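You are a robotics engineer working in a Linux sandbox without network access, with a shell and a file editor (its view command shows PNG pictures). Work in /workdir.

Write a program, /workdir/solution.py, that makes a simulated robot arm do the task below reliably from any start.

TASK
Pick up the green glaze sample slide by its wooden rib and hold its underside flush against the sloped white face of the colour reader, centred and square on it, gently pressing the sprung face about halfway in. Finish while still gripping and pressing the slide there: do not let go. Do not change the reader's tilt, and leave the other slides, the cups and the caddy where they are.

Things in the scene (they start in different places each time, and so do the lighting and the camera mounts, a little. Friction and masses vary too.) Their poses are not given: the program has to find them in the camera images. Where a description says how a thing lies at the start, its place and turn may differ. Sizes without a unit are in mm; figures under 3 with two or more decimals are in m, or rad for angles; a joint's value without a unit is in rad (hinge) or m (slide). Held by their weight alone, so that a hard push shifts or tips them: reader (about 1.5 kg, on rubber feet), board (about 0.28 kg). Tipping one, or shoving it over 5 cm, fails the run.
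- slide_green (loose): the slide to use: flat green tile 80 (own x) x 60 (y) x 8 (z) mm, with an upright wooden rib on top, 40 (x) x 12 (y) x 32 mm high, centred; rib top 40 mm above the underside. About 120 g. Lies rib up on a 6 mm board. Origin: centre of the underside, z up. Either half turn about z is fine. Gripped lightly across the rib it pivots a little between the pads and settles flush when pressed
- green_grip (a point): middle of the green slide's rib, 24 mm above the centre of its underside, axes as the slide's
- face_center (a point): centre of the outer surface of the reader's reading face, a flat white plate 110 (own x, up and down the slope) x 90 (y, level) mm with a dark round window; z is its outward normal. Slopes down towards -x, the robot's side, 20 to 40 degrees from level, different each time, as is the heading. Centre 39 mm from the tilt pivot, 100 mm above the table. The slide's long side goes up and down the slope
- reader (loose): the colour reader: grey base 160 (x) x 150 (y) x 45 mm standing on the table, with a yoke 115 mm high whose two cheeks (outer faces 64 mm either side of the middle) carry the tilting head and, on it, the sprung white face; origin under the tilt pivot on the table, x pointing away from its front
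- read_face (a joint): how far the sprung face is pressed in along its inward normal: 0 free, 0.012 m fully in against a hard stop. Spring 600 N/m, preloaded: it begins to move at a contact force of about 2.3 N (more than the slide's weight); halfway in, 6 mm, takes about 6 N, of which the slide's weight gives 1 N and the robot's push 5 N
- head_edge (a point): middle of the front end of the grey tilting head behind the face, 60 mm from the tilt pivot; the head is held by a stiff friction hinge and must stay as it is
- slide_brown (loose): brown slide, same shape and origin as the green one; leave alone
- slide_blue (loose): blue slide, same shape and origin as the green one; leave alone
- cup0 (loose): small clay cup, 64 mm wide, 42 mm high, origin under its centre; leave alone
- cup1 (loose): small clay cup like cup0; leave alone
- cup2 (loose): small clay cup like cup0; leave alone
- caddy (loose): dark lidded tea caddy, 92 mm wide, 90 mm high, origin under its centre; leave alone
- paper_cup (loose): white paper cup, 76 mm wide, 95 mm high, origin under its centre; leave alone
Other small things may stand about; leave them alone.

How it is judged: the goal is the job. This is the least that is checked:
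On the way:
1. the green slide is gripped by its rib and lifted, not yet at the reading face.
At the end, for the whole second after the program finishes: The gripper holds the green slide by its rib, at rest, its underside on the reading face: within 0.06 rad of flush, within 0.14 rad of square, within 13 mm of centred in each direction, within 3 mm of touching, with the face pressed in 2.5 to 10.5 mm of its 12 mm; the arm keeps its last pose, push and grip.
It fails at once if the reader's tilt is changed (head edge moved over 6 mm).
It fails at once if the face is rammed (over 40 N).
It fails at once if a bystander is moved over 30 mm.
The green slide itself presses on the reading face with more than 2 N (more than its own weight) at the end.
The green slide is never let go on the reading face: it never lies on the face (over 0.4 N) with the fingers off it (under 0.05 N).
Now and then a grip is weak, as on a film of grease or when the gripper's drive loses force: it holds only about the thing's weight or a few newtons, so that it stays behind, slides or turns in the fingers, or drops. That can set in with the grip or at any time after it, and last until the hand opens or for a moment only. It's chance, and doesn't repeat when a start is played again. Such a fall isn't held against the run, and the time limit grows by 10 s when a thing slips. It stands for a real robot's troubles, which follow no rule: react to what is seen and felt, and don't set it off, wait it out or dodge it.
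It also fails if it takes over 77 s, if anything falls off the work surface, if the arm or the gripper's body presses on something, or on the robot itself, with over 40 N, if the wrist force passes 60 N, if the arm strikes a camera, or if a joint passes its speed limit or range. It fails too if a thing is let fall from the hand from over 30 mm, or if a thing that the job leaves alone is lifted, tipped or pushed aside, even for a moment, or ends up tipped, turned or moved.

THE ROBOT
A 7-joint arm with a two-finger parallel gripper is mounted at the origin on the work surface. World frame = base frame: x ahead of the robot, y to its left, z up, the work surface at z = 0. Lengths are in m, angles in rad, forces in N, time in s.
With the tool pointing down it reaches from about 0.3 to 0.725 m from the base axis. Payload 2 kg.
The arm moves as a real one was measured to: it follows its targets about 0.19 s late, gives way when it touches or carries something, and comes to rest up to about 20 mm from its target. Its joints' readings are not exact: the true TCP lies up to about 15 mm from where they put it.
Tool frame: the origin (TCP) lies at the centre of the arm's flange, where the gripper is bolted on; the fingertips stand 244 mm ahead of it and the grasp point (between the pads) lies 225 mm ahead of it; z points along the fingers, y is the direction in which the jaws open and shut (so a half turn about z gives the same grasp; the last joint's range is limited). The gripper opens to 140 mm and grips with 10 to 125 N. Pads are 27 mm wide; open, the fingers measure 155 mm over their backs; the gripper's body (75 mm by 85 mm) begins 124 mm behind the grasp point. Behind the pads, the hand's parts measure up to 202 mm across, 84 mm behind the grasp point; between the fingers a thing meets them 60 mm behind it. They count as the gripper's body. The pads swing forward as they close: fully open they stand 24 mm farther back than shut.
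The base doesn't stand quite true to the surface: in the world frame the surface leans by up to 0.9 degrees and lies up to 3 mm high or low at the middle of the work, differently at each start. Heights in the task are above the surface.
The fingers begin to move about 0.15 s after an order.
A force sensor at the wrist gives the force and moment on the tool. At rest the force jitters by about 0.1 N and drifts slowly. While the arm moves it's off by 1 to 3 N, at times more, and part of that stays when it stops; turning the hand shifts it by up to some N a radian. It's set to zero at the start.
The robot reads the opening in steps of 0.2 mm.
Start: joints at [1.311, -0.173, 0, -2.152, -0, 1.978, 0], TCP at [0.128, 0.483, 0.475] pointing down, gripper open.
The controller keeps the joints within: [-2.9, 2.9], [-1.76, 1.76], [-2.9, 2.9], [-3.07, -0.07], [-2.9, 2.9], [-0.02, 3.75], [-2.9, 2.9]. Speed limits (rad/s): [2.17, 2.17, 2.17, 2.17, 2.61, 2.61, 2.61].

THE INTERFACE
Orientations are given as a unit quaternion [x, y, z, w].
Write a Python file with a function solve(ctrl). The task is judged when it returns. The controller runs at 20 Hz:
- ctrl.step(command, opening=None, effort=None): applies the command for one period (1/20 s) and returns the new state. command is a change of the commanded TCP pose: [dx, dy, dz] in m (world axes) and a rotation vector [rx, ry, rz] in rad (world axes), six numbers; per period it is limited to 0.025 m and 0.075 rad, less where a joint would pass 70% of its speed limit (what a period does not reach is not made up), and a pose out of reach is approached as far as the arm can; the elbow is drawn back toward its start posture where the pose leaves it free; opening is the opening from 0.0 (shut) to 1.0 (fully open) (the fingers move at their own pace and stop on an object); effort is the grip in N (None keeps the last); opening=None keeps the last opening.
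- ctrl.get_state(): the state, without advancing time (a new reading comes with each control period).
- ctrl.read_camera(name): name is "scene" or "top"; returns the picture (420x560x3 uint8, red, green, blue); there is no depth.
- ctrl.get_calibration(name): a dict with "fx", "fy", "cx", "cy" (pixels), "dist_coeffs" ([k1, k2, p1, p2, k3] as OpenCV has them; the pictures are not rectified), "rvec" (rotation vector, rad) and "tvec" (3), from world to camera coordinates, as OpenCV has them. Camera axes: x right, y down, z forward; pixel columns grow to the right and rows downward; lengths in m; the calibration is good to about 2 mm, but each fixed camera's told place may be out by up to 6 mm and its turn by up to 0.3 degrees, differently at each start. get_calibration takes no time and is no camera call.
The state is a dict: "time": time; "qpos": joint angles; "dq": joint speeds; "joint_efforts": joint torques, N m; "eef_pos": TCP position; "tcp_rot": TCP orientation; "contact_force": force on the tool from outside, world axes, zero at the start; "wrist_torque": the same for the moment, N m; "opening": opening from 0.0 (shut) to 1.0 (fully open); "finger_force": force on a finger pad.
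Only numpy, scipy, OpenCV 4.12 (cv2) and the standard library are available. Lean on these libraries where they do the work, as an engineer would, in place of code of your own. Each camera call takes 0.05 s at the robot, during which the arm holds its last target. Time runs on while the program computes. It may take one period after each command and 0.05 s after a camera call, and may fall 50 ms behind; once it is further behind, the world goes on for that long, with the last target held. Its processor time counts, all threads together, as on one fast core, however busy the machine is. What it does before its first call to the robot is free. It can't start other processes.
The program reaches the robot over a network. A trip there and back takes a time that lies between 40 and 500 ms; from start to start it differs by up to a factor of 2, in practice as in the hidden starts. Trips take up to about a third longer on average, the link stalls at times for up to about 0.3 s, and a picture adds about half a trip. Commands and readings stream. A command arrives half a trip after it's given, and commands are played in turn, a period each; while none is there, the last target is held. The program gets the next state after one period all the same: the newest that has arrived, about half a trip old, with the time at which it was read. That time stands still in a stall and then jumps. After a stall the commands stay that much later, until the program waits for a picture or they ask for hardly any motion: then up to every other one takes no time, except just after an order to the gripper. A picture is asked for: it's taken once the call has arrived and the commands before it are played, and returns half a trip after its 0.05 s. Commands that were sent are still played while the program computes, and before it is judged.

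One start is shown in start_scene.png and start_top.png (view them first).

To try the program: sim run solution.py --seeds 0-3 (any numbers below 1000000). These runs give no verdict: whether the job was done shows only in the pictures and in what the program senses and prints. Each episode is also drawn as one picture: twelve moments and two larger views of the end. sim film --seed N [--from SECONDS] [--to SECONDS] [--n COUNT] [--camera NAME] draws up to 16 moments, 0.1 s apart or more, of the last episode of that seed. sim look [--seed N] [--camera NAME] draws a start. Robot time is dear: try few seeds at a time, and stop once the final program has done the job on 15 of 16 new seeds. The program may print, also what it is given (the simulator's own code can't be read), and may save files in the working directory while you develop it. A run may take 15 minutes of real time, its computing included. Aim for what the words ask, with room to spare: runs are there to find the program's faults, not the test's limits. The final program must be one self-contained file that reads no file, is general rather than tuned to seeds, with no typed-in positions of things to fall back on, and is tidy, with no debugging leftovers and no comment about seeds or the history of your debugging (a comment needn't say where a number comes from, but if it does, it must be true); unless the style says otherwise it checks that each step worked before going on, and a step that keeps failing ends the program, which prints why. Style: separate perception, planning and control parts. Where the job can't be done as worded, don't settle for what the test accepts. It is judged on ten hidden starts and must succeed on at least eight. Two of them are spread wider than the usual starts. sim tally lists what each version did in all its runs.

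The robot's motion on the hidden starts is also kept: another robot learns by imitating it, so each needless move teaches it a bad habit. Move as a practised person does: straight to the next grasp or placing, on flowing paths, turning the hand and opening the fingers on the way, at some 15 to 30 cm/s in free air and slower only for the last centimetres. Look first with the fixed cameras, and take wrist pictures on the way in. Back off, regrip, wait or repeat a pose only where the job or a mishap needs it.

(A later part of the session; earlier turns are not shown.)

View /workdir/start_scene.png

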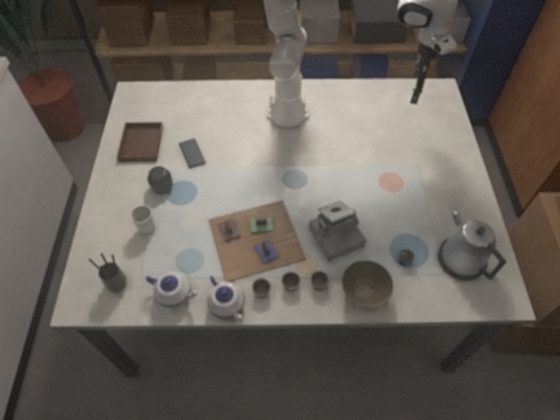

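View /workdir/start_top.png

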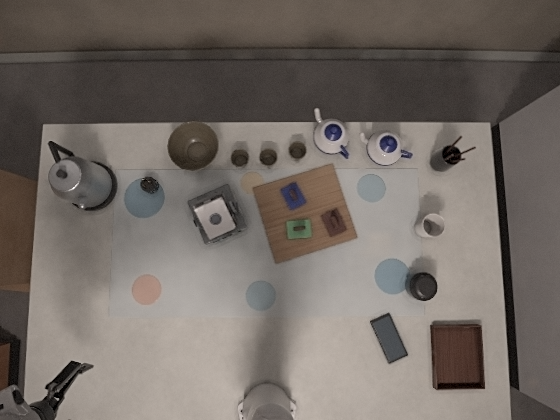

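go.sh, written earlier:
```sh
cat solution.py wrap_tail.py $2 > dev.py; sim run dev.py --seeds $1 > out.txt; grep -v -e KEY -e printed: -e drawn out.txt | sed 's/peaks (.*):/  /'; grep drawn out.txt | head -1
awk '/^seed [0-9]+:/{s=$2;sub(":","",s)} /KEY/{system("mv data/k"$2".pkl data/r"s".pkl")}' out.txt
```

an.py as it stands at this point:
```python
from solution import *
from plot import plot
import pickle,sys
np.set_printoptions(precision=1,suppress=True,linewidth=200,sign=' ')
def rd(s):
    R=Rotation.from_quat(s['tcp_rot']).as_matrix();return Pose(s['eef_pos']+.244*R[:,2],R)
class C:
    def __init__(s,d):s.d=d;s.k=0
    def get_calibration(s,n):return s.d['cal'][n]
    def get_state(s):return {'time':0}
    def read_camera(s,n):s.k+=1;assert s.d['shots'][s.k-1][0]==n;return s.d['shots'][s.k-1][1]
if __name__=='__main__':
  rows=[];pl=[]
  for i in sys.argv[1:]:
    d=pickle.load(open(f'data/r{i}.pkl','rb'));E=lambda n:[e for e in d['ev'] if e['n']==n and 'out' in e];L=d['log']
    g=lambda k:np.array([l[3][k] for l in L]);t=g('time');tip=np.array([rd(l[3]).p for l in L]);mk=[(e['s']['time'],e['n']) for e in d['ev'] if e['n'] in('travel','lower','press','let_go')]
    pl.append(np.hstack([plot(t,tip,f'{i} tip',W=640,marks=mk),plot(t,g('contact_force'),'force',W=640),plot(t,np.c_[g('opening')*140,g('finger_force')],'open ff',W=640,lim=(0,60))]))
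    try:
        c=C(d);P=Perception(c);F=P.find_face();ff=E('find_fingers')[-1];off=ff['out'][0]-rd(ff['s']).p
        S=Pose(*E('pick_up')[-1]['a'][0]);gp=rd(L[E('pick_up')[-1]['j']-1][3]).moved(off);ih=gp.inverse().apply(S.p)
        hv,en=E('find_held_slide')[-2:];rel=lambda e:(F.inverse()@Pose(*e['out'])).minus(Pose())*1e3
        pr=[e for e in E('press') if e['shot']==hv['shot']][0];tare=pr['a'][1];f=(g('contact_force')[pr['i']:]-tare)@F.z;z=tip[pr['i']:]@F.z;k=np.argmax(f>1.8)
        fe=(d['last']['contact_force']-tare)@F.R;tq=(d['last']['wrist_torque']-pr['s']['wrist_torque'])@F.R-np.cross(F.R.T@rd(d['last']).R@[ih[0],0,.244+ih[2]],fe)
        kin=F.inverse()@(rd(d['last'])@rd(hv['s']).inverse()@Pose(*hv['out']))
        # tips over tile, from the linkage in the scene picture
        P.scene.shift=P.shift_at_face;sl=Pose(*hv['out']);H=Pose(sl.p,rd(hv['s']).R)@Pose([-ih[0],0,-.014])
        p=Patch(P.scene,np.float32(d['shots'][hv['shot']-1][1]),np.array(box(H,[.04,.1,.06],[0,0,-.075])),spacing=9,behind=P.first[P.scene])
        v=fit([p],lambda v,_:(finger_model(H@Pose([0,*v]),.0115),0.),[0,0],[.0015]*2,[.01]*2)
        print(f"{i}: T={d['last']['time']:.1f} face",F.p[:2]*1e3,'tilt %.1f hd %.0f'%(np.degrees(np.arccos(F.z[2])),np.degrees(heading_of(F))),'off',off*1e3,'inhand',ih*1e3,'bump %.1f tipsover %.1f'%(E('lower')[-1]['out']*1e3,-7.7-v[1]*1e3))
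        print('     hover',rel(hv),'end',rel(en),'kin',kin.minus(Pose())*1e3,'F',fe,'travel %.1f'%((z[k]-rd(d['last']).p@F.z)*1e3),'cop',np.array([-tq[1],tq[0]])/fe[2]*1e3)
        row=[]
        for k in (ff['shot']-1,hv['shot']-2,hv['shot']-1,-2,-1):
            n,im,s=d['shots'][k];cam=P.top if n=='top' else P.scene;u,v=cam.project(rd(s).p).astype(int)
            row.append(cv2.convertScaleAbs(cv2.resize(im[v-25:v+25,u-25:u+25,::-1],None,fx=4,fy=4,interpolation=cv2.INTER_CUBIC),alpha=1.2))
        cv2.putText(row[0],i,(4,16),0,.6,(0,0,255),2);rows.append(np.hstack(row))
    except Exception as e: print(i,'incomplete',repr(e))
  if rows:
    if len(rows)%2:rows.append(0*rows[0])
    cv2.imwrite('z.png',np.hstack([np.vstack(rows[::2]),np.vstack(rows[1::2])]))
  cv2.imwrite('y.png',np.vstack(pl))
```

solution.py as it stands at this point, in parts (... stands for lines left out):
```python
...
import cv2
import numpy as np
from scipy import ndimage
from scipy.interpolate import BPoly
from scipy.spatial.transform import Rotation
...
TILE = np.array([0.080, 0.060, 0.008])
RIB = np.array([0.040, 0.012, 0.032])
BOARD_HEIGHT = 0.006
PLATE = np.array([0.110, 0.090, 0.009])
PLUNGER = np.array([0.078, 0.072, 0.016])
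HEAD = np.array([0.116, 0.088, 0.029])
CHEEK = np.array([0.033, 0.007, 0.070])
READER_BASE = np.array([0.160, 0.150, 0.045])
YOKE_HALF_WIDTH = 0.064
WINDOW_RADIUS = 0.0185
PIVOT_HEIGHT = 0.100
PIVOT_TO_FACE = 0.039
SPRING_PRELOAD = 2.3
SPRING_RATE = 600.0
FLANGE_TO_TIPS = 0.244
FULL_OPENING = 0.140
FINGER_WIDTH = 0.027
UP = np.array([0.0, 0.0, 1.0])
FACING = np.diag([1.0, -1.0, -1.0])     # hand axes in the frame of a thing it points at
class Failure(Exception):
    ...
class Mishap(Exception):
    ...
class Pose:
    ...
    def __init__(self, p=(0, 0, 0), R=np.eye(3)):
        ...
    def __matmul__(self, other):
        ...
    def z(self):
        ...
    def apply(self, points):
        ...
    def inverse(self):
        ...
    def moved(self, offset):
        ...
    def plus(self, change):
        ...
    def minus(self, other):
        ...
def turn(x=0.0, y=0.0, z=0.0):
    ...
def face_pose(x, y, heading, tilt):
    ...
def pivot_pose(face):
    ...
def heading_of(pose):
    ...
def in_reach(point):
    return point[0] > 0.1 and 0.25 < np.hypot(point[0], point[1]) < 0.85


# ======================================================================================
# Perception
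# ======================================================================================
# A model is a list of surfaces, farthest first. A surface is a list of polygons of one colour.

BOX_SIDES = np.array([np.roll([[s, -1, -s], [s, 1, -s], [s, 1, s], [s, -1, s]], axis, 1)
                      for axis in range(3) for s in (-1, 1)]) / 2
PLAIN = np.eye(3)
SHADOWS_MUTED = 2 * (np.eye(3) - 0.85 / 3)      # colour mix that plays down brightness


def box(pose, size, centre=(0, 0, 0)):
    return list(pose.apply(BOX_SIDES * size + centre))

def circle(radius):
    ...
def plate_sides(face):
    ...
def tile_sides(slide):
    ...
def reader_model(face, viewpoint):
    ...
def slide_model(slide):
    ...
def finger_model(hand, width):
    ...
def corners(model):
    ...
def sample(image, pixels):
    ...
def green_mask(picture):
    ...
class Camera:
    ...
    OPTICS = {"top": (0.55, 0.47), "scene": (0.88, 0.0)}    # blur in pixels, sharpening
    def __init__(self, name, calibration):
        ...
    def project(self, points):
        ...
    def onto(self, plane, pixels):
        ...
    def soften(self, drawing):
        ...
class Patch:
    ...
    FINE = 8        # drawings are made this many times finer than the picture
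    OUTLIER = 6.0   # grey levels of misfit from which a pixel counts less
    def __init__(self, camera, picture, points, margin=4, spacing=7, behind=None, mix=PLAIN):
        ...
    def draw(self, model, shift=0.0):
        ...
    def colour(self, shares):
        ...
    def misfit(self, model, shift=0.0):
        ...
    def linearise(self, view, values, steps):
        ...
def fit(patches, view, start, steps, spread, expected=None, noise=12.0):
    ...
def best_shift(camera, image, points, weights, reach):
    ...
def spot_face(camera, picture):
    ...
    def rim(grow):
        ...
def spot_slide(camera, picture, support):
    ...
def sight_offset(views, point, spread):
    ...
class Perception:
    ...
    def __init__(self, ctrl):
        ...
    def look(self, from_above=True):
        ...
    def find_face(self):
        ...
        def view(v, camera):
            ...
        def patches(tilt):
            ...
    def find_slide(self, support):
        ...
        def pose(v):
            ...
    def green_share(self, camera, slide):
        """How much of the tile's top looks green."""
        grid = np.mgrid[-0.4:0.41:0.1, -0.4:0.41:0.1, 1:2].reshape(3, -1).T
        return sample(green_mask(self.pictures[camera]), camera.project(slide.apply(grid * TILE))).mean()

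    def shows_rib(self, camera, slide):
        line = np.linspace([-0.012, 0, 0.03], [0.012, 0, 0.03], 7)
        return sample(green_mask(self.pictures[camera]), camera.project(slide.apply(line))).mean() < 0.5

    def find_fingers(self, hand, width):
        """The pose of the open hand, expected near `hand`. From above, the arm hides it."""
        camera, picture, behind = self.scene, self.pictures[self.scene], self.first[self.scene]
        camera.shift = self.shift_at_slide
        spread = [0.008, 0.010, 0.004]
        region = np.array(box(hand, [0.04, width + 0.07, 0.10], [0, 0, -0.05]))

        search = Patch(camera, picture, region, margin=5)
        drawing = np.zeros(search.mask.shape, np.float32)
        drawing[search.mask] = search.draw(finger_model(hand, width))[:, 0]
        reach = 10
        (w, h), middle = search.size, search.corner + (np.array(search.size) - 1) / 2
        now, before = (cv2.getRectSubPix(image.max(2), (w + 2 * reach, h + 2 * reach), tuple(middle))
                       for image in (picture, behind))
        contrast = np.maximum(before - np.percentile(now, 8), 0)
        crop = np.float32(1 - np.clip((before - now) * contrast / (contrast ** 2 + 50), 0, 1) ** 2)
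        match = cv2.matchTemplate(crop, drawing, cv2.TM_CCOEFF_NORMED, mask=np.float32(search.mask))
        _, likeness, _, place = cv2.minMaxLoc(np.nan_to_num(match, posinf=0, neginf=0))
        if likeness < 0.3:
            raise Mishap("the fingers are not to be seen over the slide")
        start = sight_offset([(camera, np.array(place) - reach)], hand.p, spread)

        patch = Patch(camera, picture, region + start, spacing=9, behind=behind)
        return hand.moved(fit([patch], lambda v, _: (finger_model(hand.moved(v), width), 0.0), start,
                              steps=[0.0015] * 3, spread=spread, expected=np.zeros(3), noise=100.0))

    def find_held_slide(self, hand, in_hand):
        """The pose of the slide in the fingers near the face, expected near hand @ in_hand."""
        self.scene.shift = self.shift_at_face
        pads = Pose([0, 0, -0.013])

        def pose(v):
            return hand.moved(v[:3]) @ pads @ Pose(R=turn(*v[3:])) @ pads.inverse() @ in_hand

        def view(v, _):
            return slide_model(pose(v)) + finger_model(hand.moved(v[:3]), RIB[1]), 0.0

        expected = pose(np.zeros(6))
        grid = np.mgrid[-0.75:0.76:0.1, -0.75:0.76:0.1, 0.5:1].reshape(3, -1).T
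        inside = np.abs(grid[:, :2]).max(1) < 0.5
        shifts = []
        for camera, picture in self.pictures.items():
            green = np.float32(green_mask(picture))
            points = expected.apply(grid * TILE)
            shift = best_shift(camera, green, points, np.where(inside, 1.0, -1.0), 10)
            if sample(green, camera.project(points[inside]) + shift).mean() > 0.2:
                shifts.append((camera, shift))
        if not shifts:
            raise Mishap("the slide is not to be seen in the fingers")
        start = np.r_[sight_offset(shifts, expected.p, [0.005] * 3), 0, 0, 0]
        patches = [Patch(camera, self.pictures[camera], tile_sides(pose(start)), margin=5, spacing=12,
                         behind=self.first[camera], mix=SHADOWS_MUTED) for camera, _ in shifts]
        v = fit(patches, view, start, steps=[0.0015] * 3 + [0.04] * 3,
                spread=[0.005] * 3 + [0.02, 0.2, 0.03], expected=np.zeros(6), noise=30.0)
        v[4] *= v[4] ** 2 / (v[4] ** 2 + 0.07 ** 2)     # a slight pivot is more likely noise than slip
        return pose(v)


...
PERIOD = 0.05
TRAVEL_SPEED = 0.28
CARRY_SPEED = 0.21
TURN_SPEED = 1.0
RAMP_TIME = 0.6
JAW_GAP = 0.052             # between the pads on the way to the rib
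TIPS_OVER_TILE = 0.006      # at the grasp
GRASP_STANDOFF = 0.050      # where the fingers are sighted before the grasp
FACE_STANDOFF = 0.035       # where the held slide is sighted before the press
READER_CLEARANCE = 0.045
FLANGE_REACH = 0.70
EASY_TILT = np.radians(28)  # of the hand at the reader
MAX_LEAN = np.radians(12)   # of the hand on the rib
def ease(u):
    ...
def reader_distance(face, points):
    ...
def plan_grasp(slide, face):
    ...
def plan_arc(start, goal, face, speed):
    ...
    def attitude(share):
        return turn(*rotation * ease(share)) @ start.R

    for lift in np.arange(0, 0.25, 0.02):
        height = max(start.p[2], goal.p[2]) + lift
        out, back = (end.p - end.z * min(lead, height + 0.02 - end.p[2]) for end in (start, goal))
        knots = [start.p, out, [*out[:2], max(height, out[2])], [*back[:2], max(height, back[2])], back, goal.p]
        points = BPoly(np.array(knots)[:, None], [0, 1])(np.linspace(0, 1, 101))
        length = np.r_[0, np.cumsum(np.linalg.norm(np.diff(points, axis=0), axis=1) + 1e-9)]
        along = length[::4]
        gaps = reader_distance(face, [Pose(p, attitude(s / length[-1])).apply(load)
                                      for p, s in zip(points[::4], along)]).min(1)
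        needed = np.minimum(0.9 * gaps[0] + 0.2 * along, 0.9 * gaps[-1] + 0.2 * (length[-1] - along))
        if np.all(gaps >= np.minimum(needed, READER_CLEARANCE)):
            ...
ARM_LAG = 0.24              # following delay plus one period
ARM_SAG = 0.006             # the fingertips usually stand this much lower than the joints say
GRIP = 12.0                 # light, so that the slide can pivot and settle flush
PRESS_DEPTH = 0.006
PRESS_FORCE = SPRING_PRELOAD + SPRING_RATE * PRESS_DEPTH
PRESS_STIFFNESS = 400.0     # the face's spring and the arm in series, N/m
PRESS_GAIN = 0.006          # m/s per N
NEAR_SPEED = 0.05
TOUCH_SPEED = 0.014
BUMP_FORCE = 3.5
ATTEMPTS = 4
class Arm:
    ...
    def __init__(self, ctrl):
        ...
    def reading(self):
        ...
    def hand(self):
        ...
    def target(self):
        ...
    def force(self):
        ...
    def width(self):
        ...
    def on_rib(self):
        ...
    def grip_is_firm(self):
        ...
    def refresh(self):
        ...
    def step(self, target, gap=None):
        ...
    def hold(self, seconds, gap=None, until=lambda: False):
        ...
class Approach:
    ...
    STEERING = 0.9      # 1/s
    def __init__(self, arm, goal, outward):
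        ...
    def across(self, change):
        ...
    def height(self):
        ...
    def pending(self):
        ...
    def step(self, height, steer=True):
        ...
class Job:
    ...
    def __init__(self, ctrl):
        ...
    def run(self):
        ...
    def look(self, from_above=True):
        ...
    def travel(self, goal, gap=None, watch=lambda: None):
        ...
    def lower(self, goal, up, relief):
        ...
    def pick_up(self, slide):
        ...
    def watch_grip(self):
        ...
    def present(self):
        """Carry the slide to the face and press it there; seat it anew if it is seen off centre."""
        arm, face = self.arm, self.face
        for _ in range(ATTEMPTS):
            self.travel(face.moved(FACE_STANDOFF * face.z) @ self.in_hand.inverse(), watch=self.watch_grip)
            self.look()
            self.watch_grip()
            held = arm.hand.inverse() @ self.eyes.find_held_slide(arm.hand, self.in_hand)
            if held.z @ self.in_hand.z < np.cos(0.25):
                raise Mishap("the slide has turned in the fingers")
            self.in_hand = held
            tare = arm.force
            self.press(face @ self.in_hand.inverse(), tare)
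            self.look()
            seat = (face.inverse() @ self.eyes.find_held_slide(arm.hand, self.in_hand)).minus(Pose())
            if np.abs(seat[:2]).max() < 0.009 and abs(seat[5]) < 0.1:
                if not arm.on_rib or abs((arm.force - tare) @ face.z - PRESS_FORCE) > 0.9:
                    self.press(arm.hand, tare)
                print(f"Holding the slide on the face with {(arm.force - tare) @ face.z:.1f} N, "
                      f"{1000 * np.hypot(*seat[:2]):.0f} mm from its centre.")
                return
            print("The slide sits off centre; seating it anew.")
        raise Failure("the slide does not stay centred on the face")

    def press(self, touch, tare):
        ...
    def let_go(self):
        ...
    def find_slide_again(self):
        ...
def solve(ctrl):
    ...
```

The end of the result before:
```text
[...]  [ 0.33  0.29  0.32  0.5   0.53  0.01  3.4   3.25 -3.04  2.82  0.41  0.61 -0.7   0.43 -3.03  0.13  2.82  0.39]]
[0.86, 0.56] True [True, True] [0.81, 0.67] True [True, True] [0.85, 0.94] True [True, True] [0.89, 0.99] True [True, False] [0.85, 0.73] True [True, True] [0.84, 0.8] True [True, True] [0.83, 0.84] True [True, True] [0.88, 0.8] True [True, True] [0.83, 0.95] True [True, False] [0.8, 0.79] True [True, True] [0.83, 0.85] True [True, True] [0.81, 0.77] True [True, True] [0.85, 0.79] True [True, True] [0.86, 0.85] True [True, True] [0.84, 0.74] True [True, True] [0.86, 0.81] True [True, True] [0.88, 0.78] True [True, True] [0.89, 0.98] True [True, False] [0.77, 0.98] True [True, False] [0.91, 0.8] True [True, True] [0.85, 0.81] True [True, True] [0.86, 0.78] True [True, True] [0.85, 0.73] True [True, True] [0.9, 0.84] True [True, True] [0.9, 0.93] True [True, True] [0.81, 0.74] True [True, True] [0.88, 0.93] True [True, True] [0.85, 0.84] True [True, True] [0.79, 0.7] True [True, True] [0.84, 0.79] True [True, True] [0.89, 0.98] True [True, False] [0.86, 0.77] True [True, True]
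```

```bash
cd /workdir; export OPENBLAS_NUM_THREADS=1; python3 - <<'E'
s=open('solution.py').read()
def rep(a,b):
    global s
    assert s.count(a)==1,(a,s.count(a));s=s.replace(a,b)
a=s.index('        grid = np.mgrid[-0.4:0.41');b=s.index("    def find_fingers")
s=s[:a]+'''        return sample(green_mask(self.pictures[camera]), camera.project(slide.apply(ON_TILE))).mean()

    def shows_rib(self, camera, slide):
        greenness = self.pictures[camera] @ np.float32([-0.5, 1, -0.5])
        rib, tile = (np.median(sample(greenness, camera.project(slide.apply(points))))
                     for points in (ON_RIB, ON_TILE))
        return rib < 0.8 * tile

'''+s[b:]
rep("PLAIN = np","ON_TILE = np.mgrid[-0.4:0.41:0.1, -0.4:0.41:0.1, 1:2].reshape(3, -1).T * TILE\nON_RIB = np.linspace([-0.012, 0, 0.03], [0.012, 0, 0.03], 7)\nPLAIN = np")
open('solution.py','w').write(s)
E
python3 t9.py | head -32 | grep -c False
sed -i 's/H=Pose(sl.p,rd(hv\[.s.\]).R)@Pose(\[-ih\[0\],0,-.014\])/H=Pose(sl.p,rd(hv["s"]).R)@Pose([-ih[0],0,-.014])/' an.py
bash go.sh 3-4
cat > f_weak.py <<'E'

def _inject(s,o,e):
    ev=[k for k in s.ev if k['n']=='present']
    if len(ev)==1 and len(s.log)==ev[0]['i']+28: _W[0]=True
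    if o: _W[0]=False
    return o,e
_W=[False];_g=Arm.grip_is_firm
Arm.grip_is_firm=property(lambda s:not _W[0] and _g.fget(s))
E
cat > f_drop.py <<'E'

def _inject(s,o,e):
    ev=[k for k in s.ev if k['n']=='present']
    if len(ev)==1 and len(s.log)==ev[0]['i']+17: return .13,e
    if len(ev)==1 and len(s.log)==ev[0]['i']+22: return 0.,e
    return o,e
E
sed "s/'present'/'press'/; s/+17/+19/; s/+22/+23/" f_drop.py > f_face.py
bash go.sh 8 f_weak.py; bash go.sh 9-10 f_drop.py; bash go.sh 11 f_face.py;  python3 an.py 3 4 8 9 10 11
```

View /workdir/y.png

View /workdir/z.png

```text
0
seed 3: ran (17.85 s, 0.83 s of it while the program computed)
     {'wrist_N': 4.96, 'joint_speed': 0.48}
    Holding the slide on the face with 5.7 N, 1 mm from its centre.
seed 4: ran (19.12 s, 0.82 s of it while the program computed)
     {'wrist_N': 5.04, 'joint_speed': 0.33}
    Holding the slide on the face with 6.0 N, 6 mm from its centre.
2 run
seed 3 drawn, picture: /workdir/pics/film_59_3.png
seed 8: ran (33.53 s, 0.82 s of it while the program computed)
     {'wrist_N': 4.65, 'joint_speed': 0.33}
    Gripping afresh: the grip has gone weak.
    Holding the slide on the face with 5.6 N, 2 mm from its centre.
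1 run
seed 8 drawn, picture: /workdir/pics/film_60_8.png
seed 9: ran (25.35 s, 0.76 s of it while the program computed)
     {'wrist_N': 5.85, 'joint_speed': 0.37}
    Gripping afresh: the slide slipped out of the fingers.
    Holding the slide on the face with 6.0 N, 3 mm from its centre.
seed 10: ran (29.72 s, 0.88 s of it while the program computed)
     {'wrist_N': 5.48, 'joint_speed': 0.34}
    Gripping afresh: the slide slipped out of the fingers.
    Holding the slide on the face with 5.9 N, 2 mm from its centre.
2 run
seed 9 drawn, picture: /workdir/pics/film_62_9.png
seed 11: ran (15.12 s, 0.52 s of it while the program computed)
     {'wrist_N': 4.53, 'joint_speed': 0.45}
    Gripping afresh: the slide slipped out of the fingers.
    Stopped: there is no clear way past the reader.
1 run
seed 11 drawn, picture: /workdir/pics/film_63_11.png
3: T=16.4 face [ 576.7  236. ] tilt 40.7 hd 0 off [-1.3  1.5 -5.9] inhand [ 2.8 -1.1 18.7] bump 0.0 tipsover 6.6
     hover [-21.8  -9.5  36.1 -15.7  17.4  12.7] end [-0.2 -0.6 -6.4  7.4  3.9  8. ] kin [-0.1  0.8 -4.1 -1.4  1.1 -1.8] F [-0.8 -0.8  5.9] travel 5.3 cop [-15.2 -26.4]
4: T=17.6 face [ 568.7  304.6] tilt 38.6 hd 24 off [-12.    6.5  -4. ] inhand [ 3.2 -0.5 21.7] bump 0.0 tipsover 6.1
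     hover [-13.5  -2.   36.3  -2.2  20.9   2. ] end [ -5.   -3.2  -3.   -9.6 -50.2  -6.1] kin [-1.3 -0.  -4.8 -1.4  4.  -1.8] F [-1.5 -0.2  5.9] travel 5.1 cop [-15.3 -16.1]
8: T=32.0 face [ 540.9  286.3] tilt 23.5 hd 31 off [-7.5  3.5 -4.7] inhand [ 0.4 -1.1 17.3] bump 0.0 tipsover 5.2
     hover [-17.1  -3.7  30.2   3.7  50.5   1.9] end [-1.2 -1.  -7.2 -3.3 -2.5 -2.7] kin [ 0.5 -0.7 -6.3 -0.6 -2.5 -1.3] F [-1.1 -0.4  5.8] travel 6.4 cop [-66.9  -5.6]
9: T=23.9 face [ 611.4  289.6] tilt 35.5 hd 10 off [ 2.1  9.8 -6.5] inhand [ 0.6 -2.7 20.8] bump 0.0 tipsover 2.9
     hover [-16.6  -9.5  41.9  -3.9  22.2   4.9] end [ 2.5  0.3 -7.4  6.  -6.6 19.3] kin [ 2.5  1.4 -7.4 -2.8 -5.7  2.4] F [-1.3  0.3  5.9] travel 6.6 cop [  3.8 -25.7]
10: T=28.2 face [ 556.7  420.2] tilt 26.7 hd 29 off [-8.9  7.3 -4.4] inhand [-0.5  0.3 17.8] bump 0.0 tipsover 3.9
     hover [-19.   -6.   26.9   6.2  20.6   0.5] end [  1.7   0.4  -9.1   0.5 -30.8   2.3] kin [ 2.3  0.5 -7.5 -8.3 -4.4  7.9] F [-1.1  0.6  5.7] travel 6.1 cop [-76.1  42. ]
11 incomplete ValueError('not enough values to unpack (expected 2, got 1)')
```

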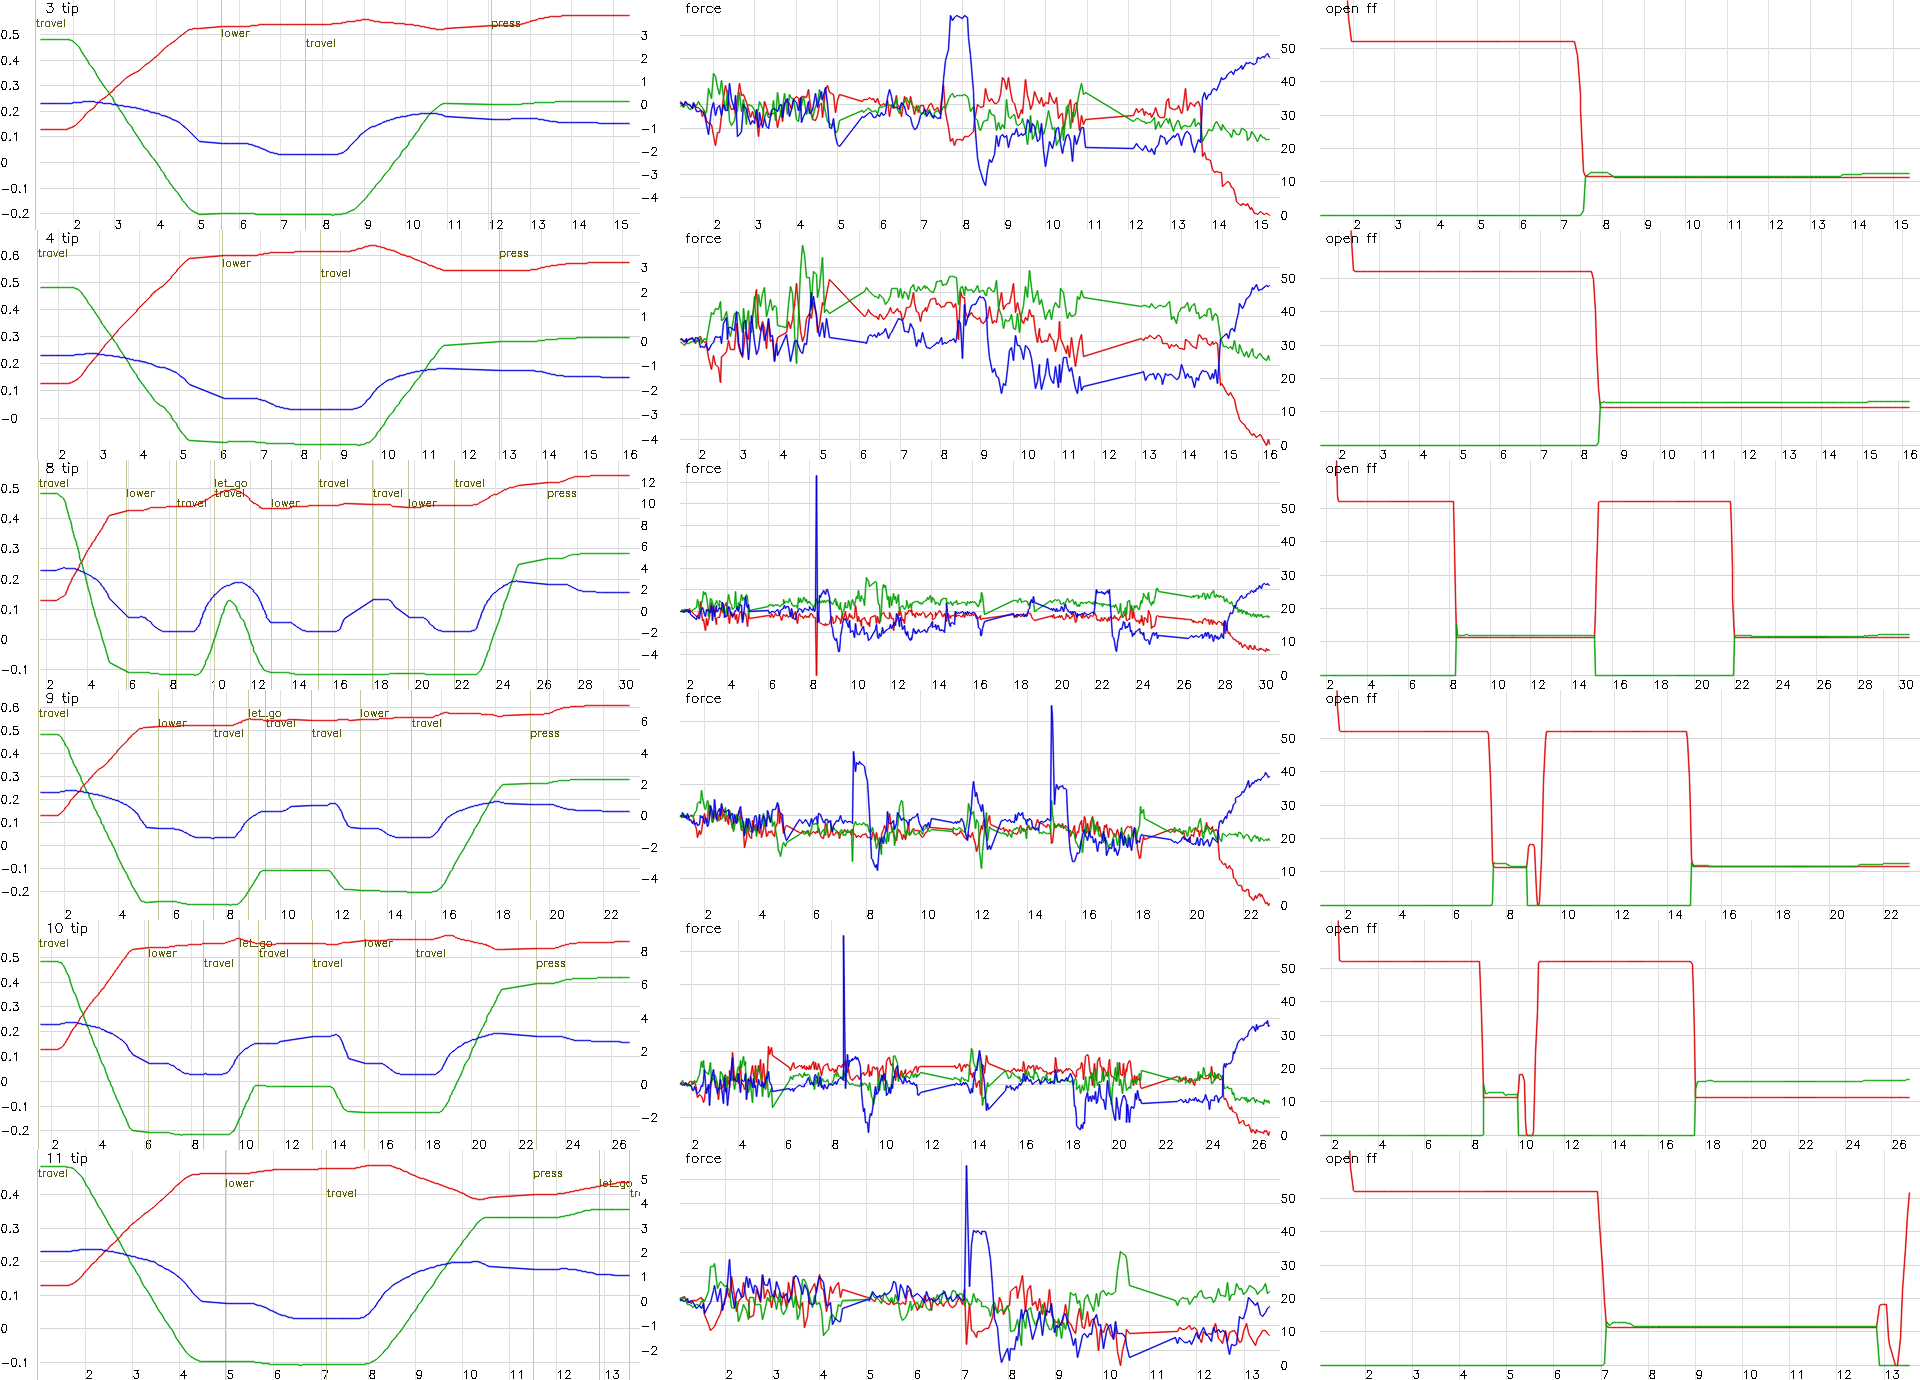

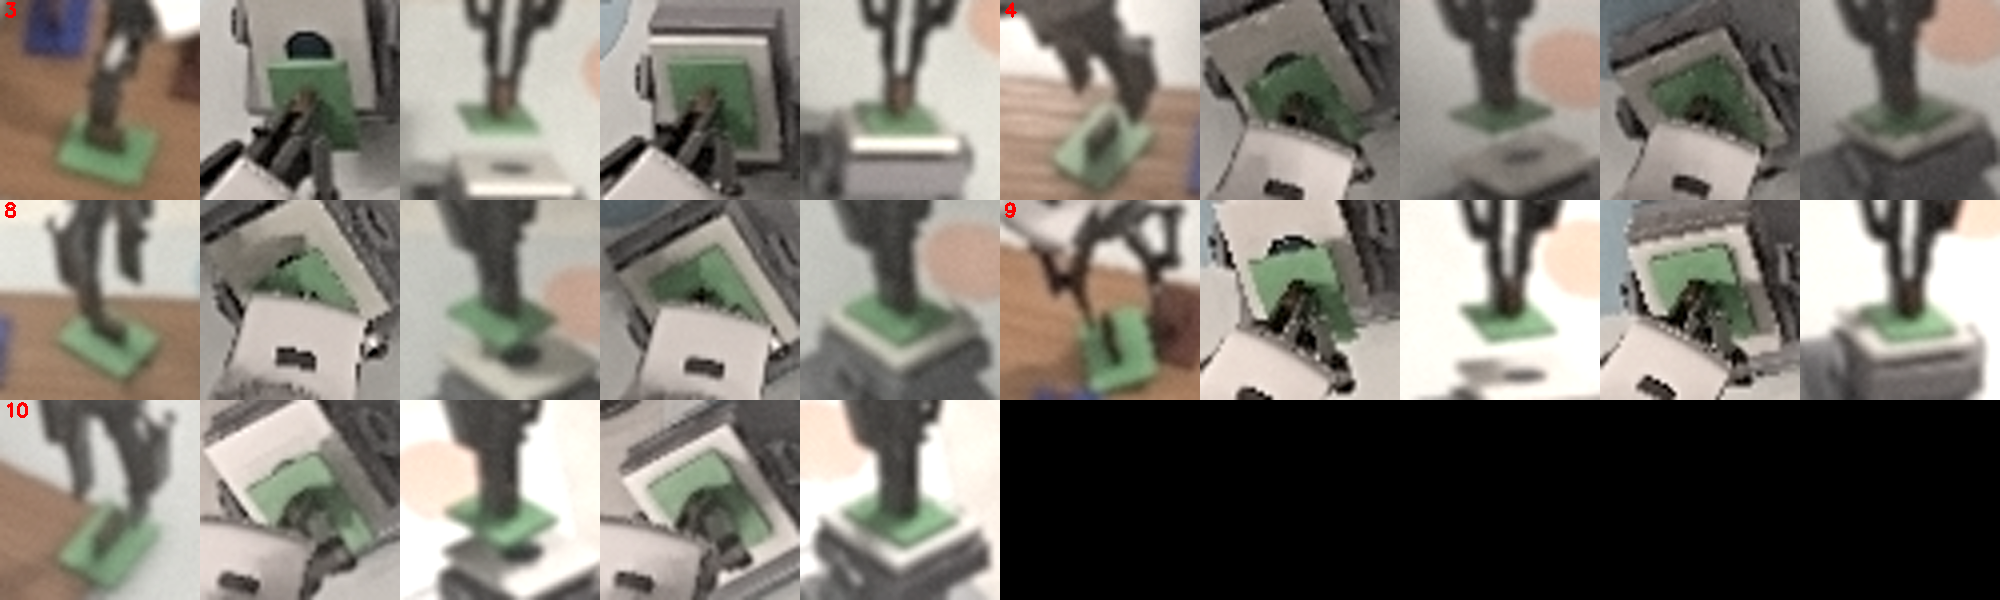

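```bash
cd /workdir; export OPENBLAS_NUM_THREADS=1; python3 - <<'E'
s=open('solution.py').read()
def rep(a,b):
    global s
    assert s.count(a)==1,(a,s.count(a));s=s.replace(a,b)
rep('''        needed = np.minimum(0.9 * gaps[0] + 0.2 * along, 0.9 * gaps[-1] + 0.2 * (length[-1] - along))
        if np.all(gaps >= np.minimum(needed, READER_CLEARANCE)):''','''        # An end may lie close to the reader; the clearance must then grow away from that end.
        needed = np.min([0.9 * gap + 0.3 * np.maximum(away - 0.04, 0)
                         for gap, away in ((gaps[0], along), (gaps[-1], length[-1] - along))], axis=0)
        if np.all(gaps >= np.minimum(needed, READER_CLEARANCE)):''')
open('solution.py','w').write(s)
E
cat > f_tilt.py <<'E'

_press=Job.press;_n=[0]
def _p(self,touch,tare):
    _n[0]+=1
    if _n[0]==1: touch=self.face@Pose([0,.013,0],turn(y=SGN*.12))@self.in_hand.inverse()
    _press(self,touch,tare)
Job.press=_p
E
sed s/SGN/1/ f_tilt.py > fa.py; sed s/SGN/-1/ f_tilt.py > fb.py
bash go.sh 11 f_face.py; bash go.sh 12 fa.py; bash go.sh 13 fb.py; python3 an.py 11 12 13
cat > t10.py <<'E'
from an import *
for i in (12,13):
    d=pickle.load(open(f'data/r{i}.pkl','rb'))
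    print(i,[(rd(e['s']).inverse()@Pose(*e['out'])).minus(Pose(R=FACING))[4].round(3) for e in d['ev'] if e['n']=='find_held_slide'])
for i in range(11):
    d=pickle.load(open(f'data/r{i}.pkl','rb'));c=C(d);P=Perception(c);F=P.find_face()
    o=[]
    for e in [e for e in d['ev'] if e['n']=='find_held_slide']:
        c.k=e['shot']-2;P.look();H,I=Pose(*e['a'][0]),Pose(*e['a'][1]);a=P.find_held_slide(H,I);P.pictures[P.top][:]=150;b=P.find_held_slide(H,I)
        o+=[(F.inverse()@a).minus(F.inverse()@H@I)*1e3,'scene-only diff',(F.inverse()@b).minus(F.inverse()@a)*1e3]
    print(i,*o)
E
python3 t10.py
```

```text
seed 11: ran (21.68 s, 0.53 s of it while the program computed)
     {'wrist_N': 4.5, 'joint_speed': 0.45}
    Gripping afresh: the slide slipped out of the fingers.
    Stopped: there is no clear way past the reader.
1 run
seed 11 drawn, picture: /workdir/pics/film_64_11.png
seed 12: ran (22.14 s, 0.95 s of it while the program computed)
     {'wrist_N': 5.33, 'joint_speed': 0.33}
    The slide sits off centre; seating it anew.
    Holding the slide on the face with 5.9 N, 3 mm from its centre.
1 run
seed 12 drawn, picture: /workdir/pics/film_65_12.png
seed 13: ran (27.02 s, 0.88 s of it while the program computed)
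     {'wrist_N': 5.7, 'joint_speed': 0.44}
    The slide sits off centre; seating it anew.
    Holding the slide on the face with 6.3 N, 6 mm from its centre.
1 run
seed 13 drawn, picture: /workdir/pics/film_66_13.png
11 incomplete ValueError('not enough values to unpack (expected 2, got 1)')
12: T=20.7 face [ 508.2  173.2] tilt 40.1 hd 23 off [-2.9 11.2 -5.6] inhand [  3.2   2.9  20.1] bump 0.0 tipsover 7.9
     hover [-8.  -2.5 32.9 -6.7 20.5 -6.6] end [-3.3  0.3 -5.9  9.1  6.   1. ] kin [-3.2  0.9 -5.5  3.9  2.6 -3.7] F [-0.1  0.3  5.8] travel 6.1 cop [-107.5  -42.5]
13: T=25.6 face [ 498.6  269.5] tilt 39.5 hd 27 off [-2.7  8.9 -5.7] inhand [ 3.8 -0.4 20.1] bump 0.0 tipsover 8.8
     hover [ -5.5  -1.4  33.7  -3.7  55.  -10.4] end [-5.7  0.8 -6.4 11.  19.   9.2] kin [-2.2  0.7 -3.8  3.3 -9.6  6.8] F [-1.8  0.5  6.2] travel 7.1 cop [  6.4 -17.9]
12 [np.float64(0.206), np.float64(0.213), np.float64(0.211), np.float64(0.208)]
13 [np.float64(0.203), np.float64(0.112), np.float64(0.142), np.float64(0.113)]
0 [ -2.9   0.2  -8.6  -3.8 -18.5 -13.4] scene-only diff [ 6.2 -0.9  3.3  3.3 -0.9  5.5] [  4.6  -0.3  -1.   -5.6 -73.6 -12.1] scene-only diff [-1.9  0.3 -0.3  0.  24.7 12.2]
1 [-5.3 -4.2 -0.4 -4.7  2.9 -1.1] scene-only diff [ 2.9  0.9 -0.1  2.7 13.9  1.2] [ -5.6  -0.8   5.8   4.6 -13.  -12.2] scene-only diff [ 1.5 -1.1  0.9 -1.4  4.6 -1. ]
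2 [-4.8 -6.2 -3.6 -9.6 -1.9  3.5] scene-only diff [ 3.5  0.3  0.4  4.6  1.6 -6.1] [-2.5 -1.2 -1.   2.1 -1.9  5.7] scene-only diff [ 2.2 -1.3  0.4  1.8  1.8 -1.9]
3 [-10.1  -3.3   0.8 -10.5  -1.8  -1.5] scene-only diff [ 8.5 -1.9 -0.1  4.4  2.   0.8] [-0.  -1.3 -2.4  8.9  2.8  9.9] scene-only diff [ 0.1 -1.4  0.1 -1.4  7.1 -2.4]
Traceback (most recent call last):
  File "/workdir/t10.py", line 9, in <module>
    c.k=e['shot']-2;P.look();H,I=Pose(*e['a'][0]),Pose(*e['a'][1]);a=P.find_held_slide(H,I);P.pictures[P.top][:]=150;b=P.find_held_slide(H,I)
                                                                                                                       ~~~~~~~~~~~~~~~~~^^^^^
  File "/workdir/solution.py", line 496, in find_held_slide
    raise Mishap("the slide is not to be seen in the fingers")
solution.Mishap: the slide is not to be seen in the fingers
```

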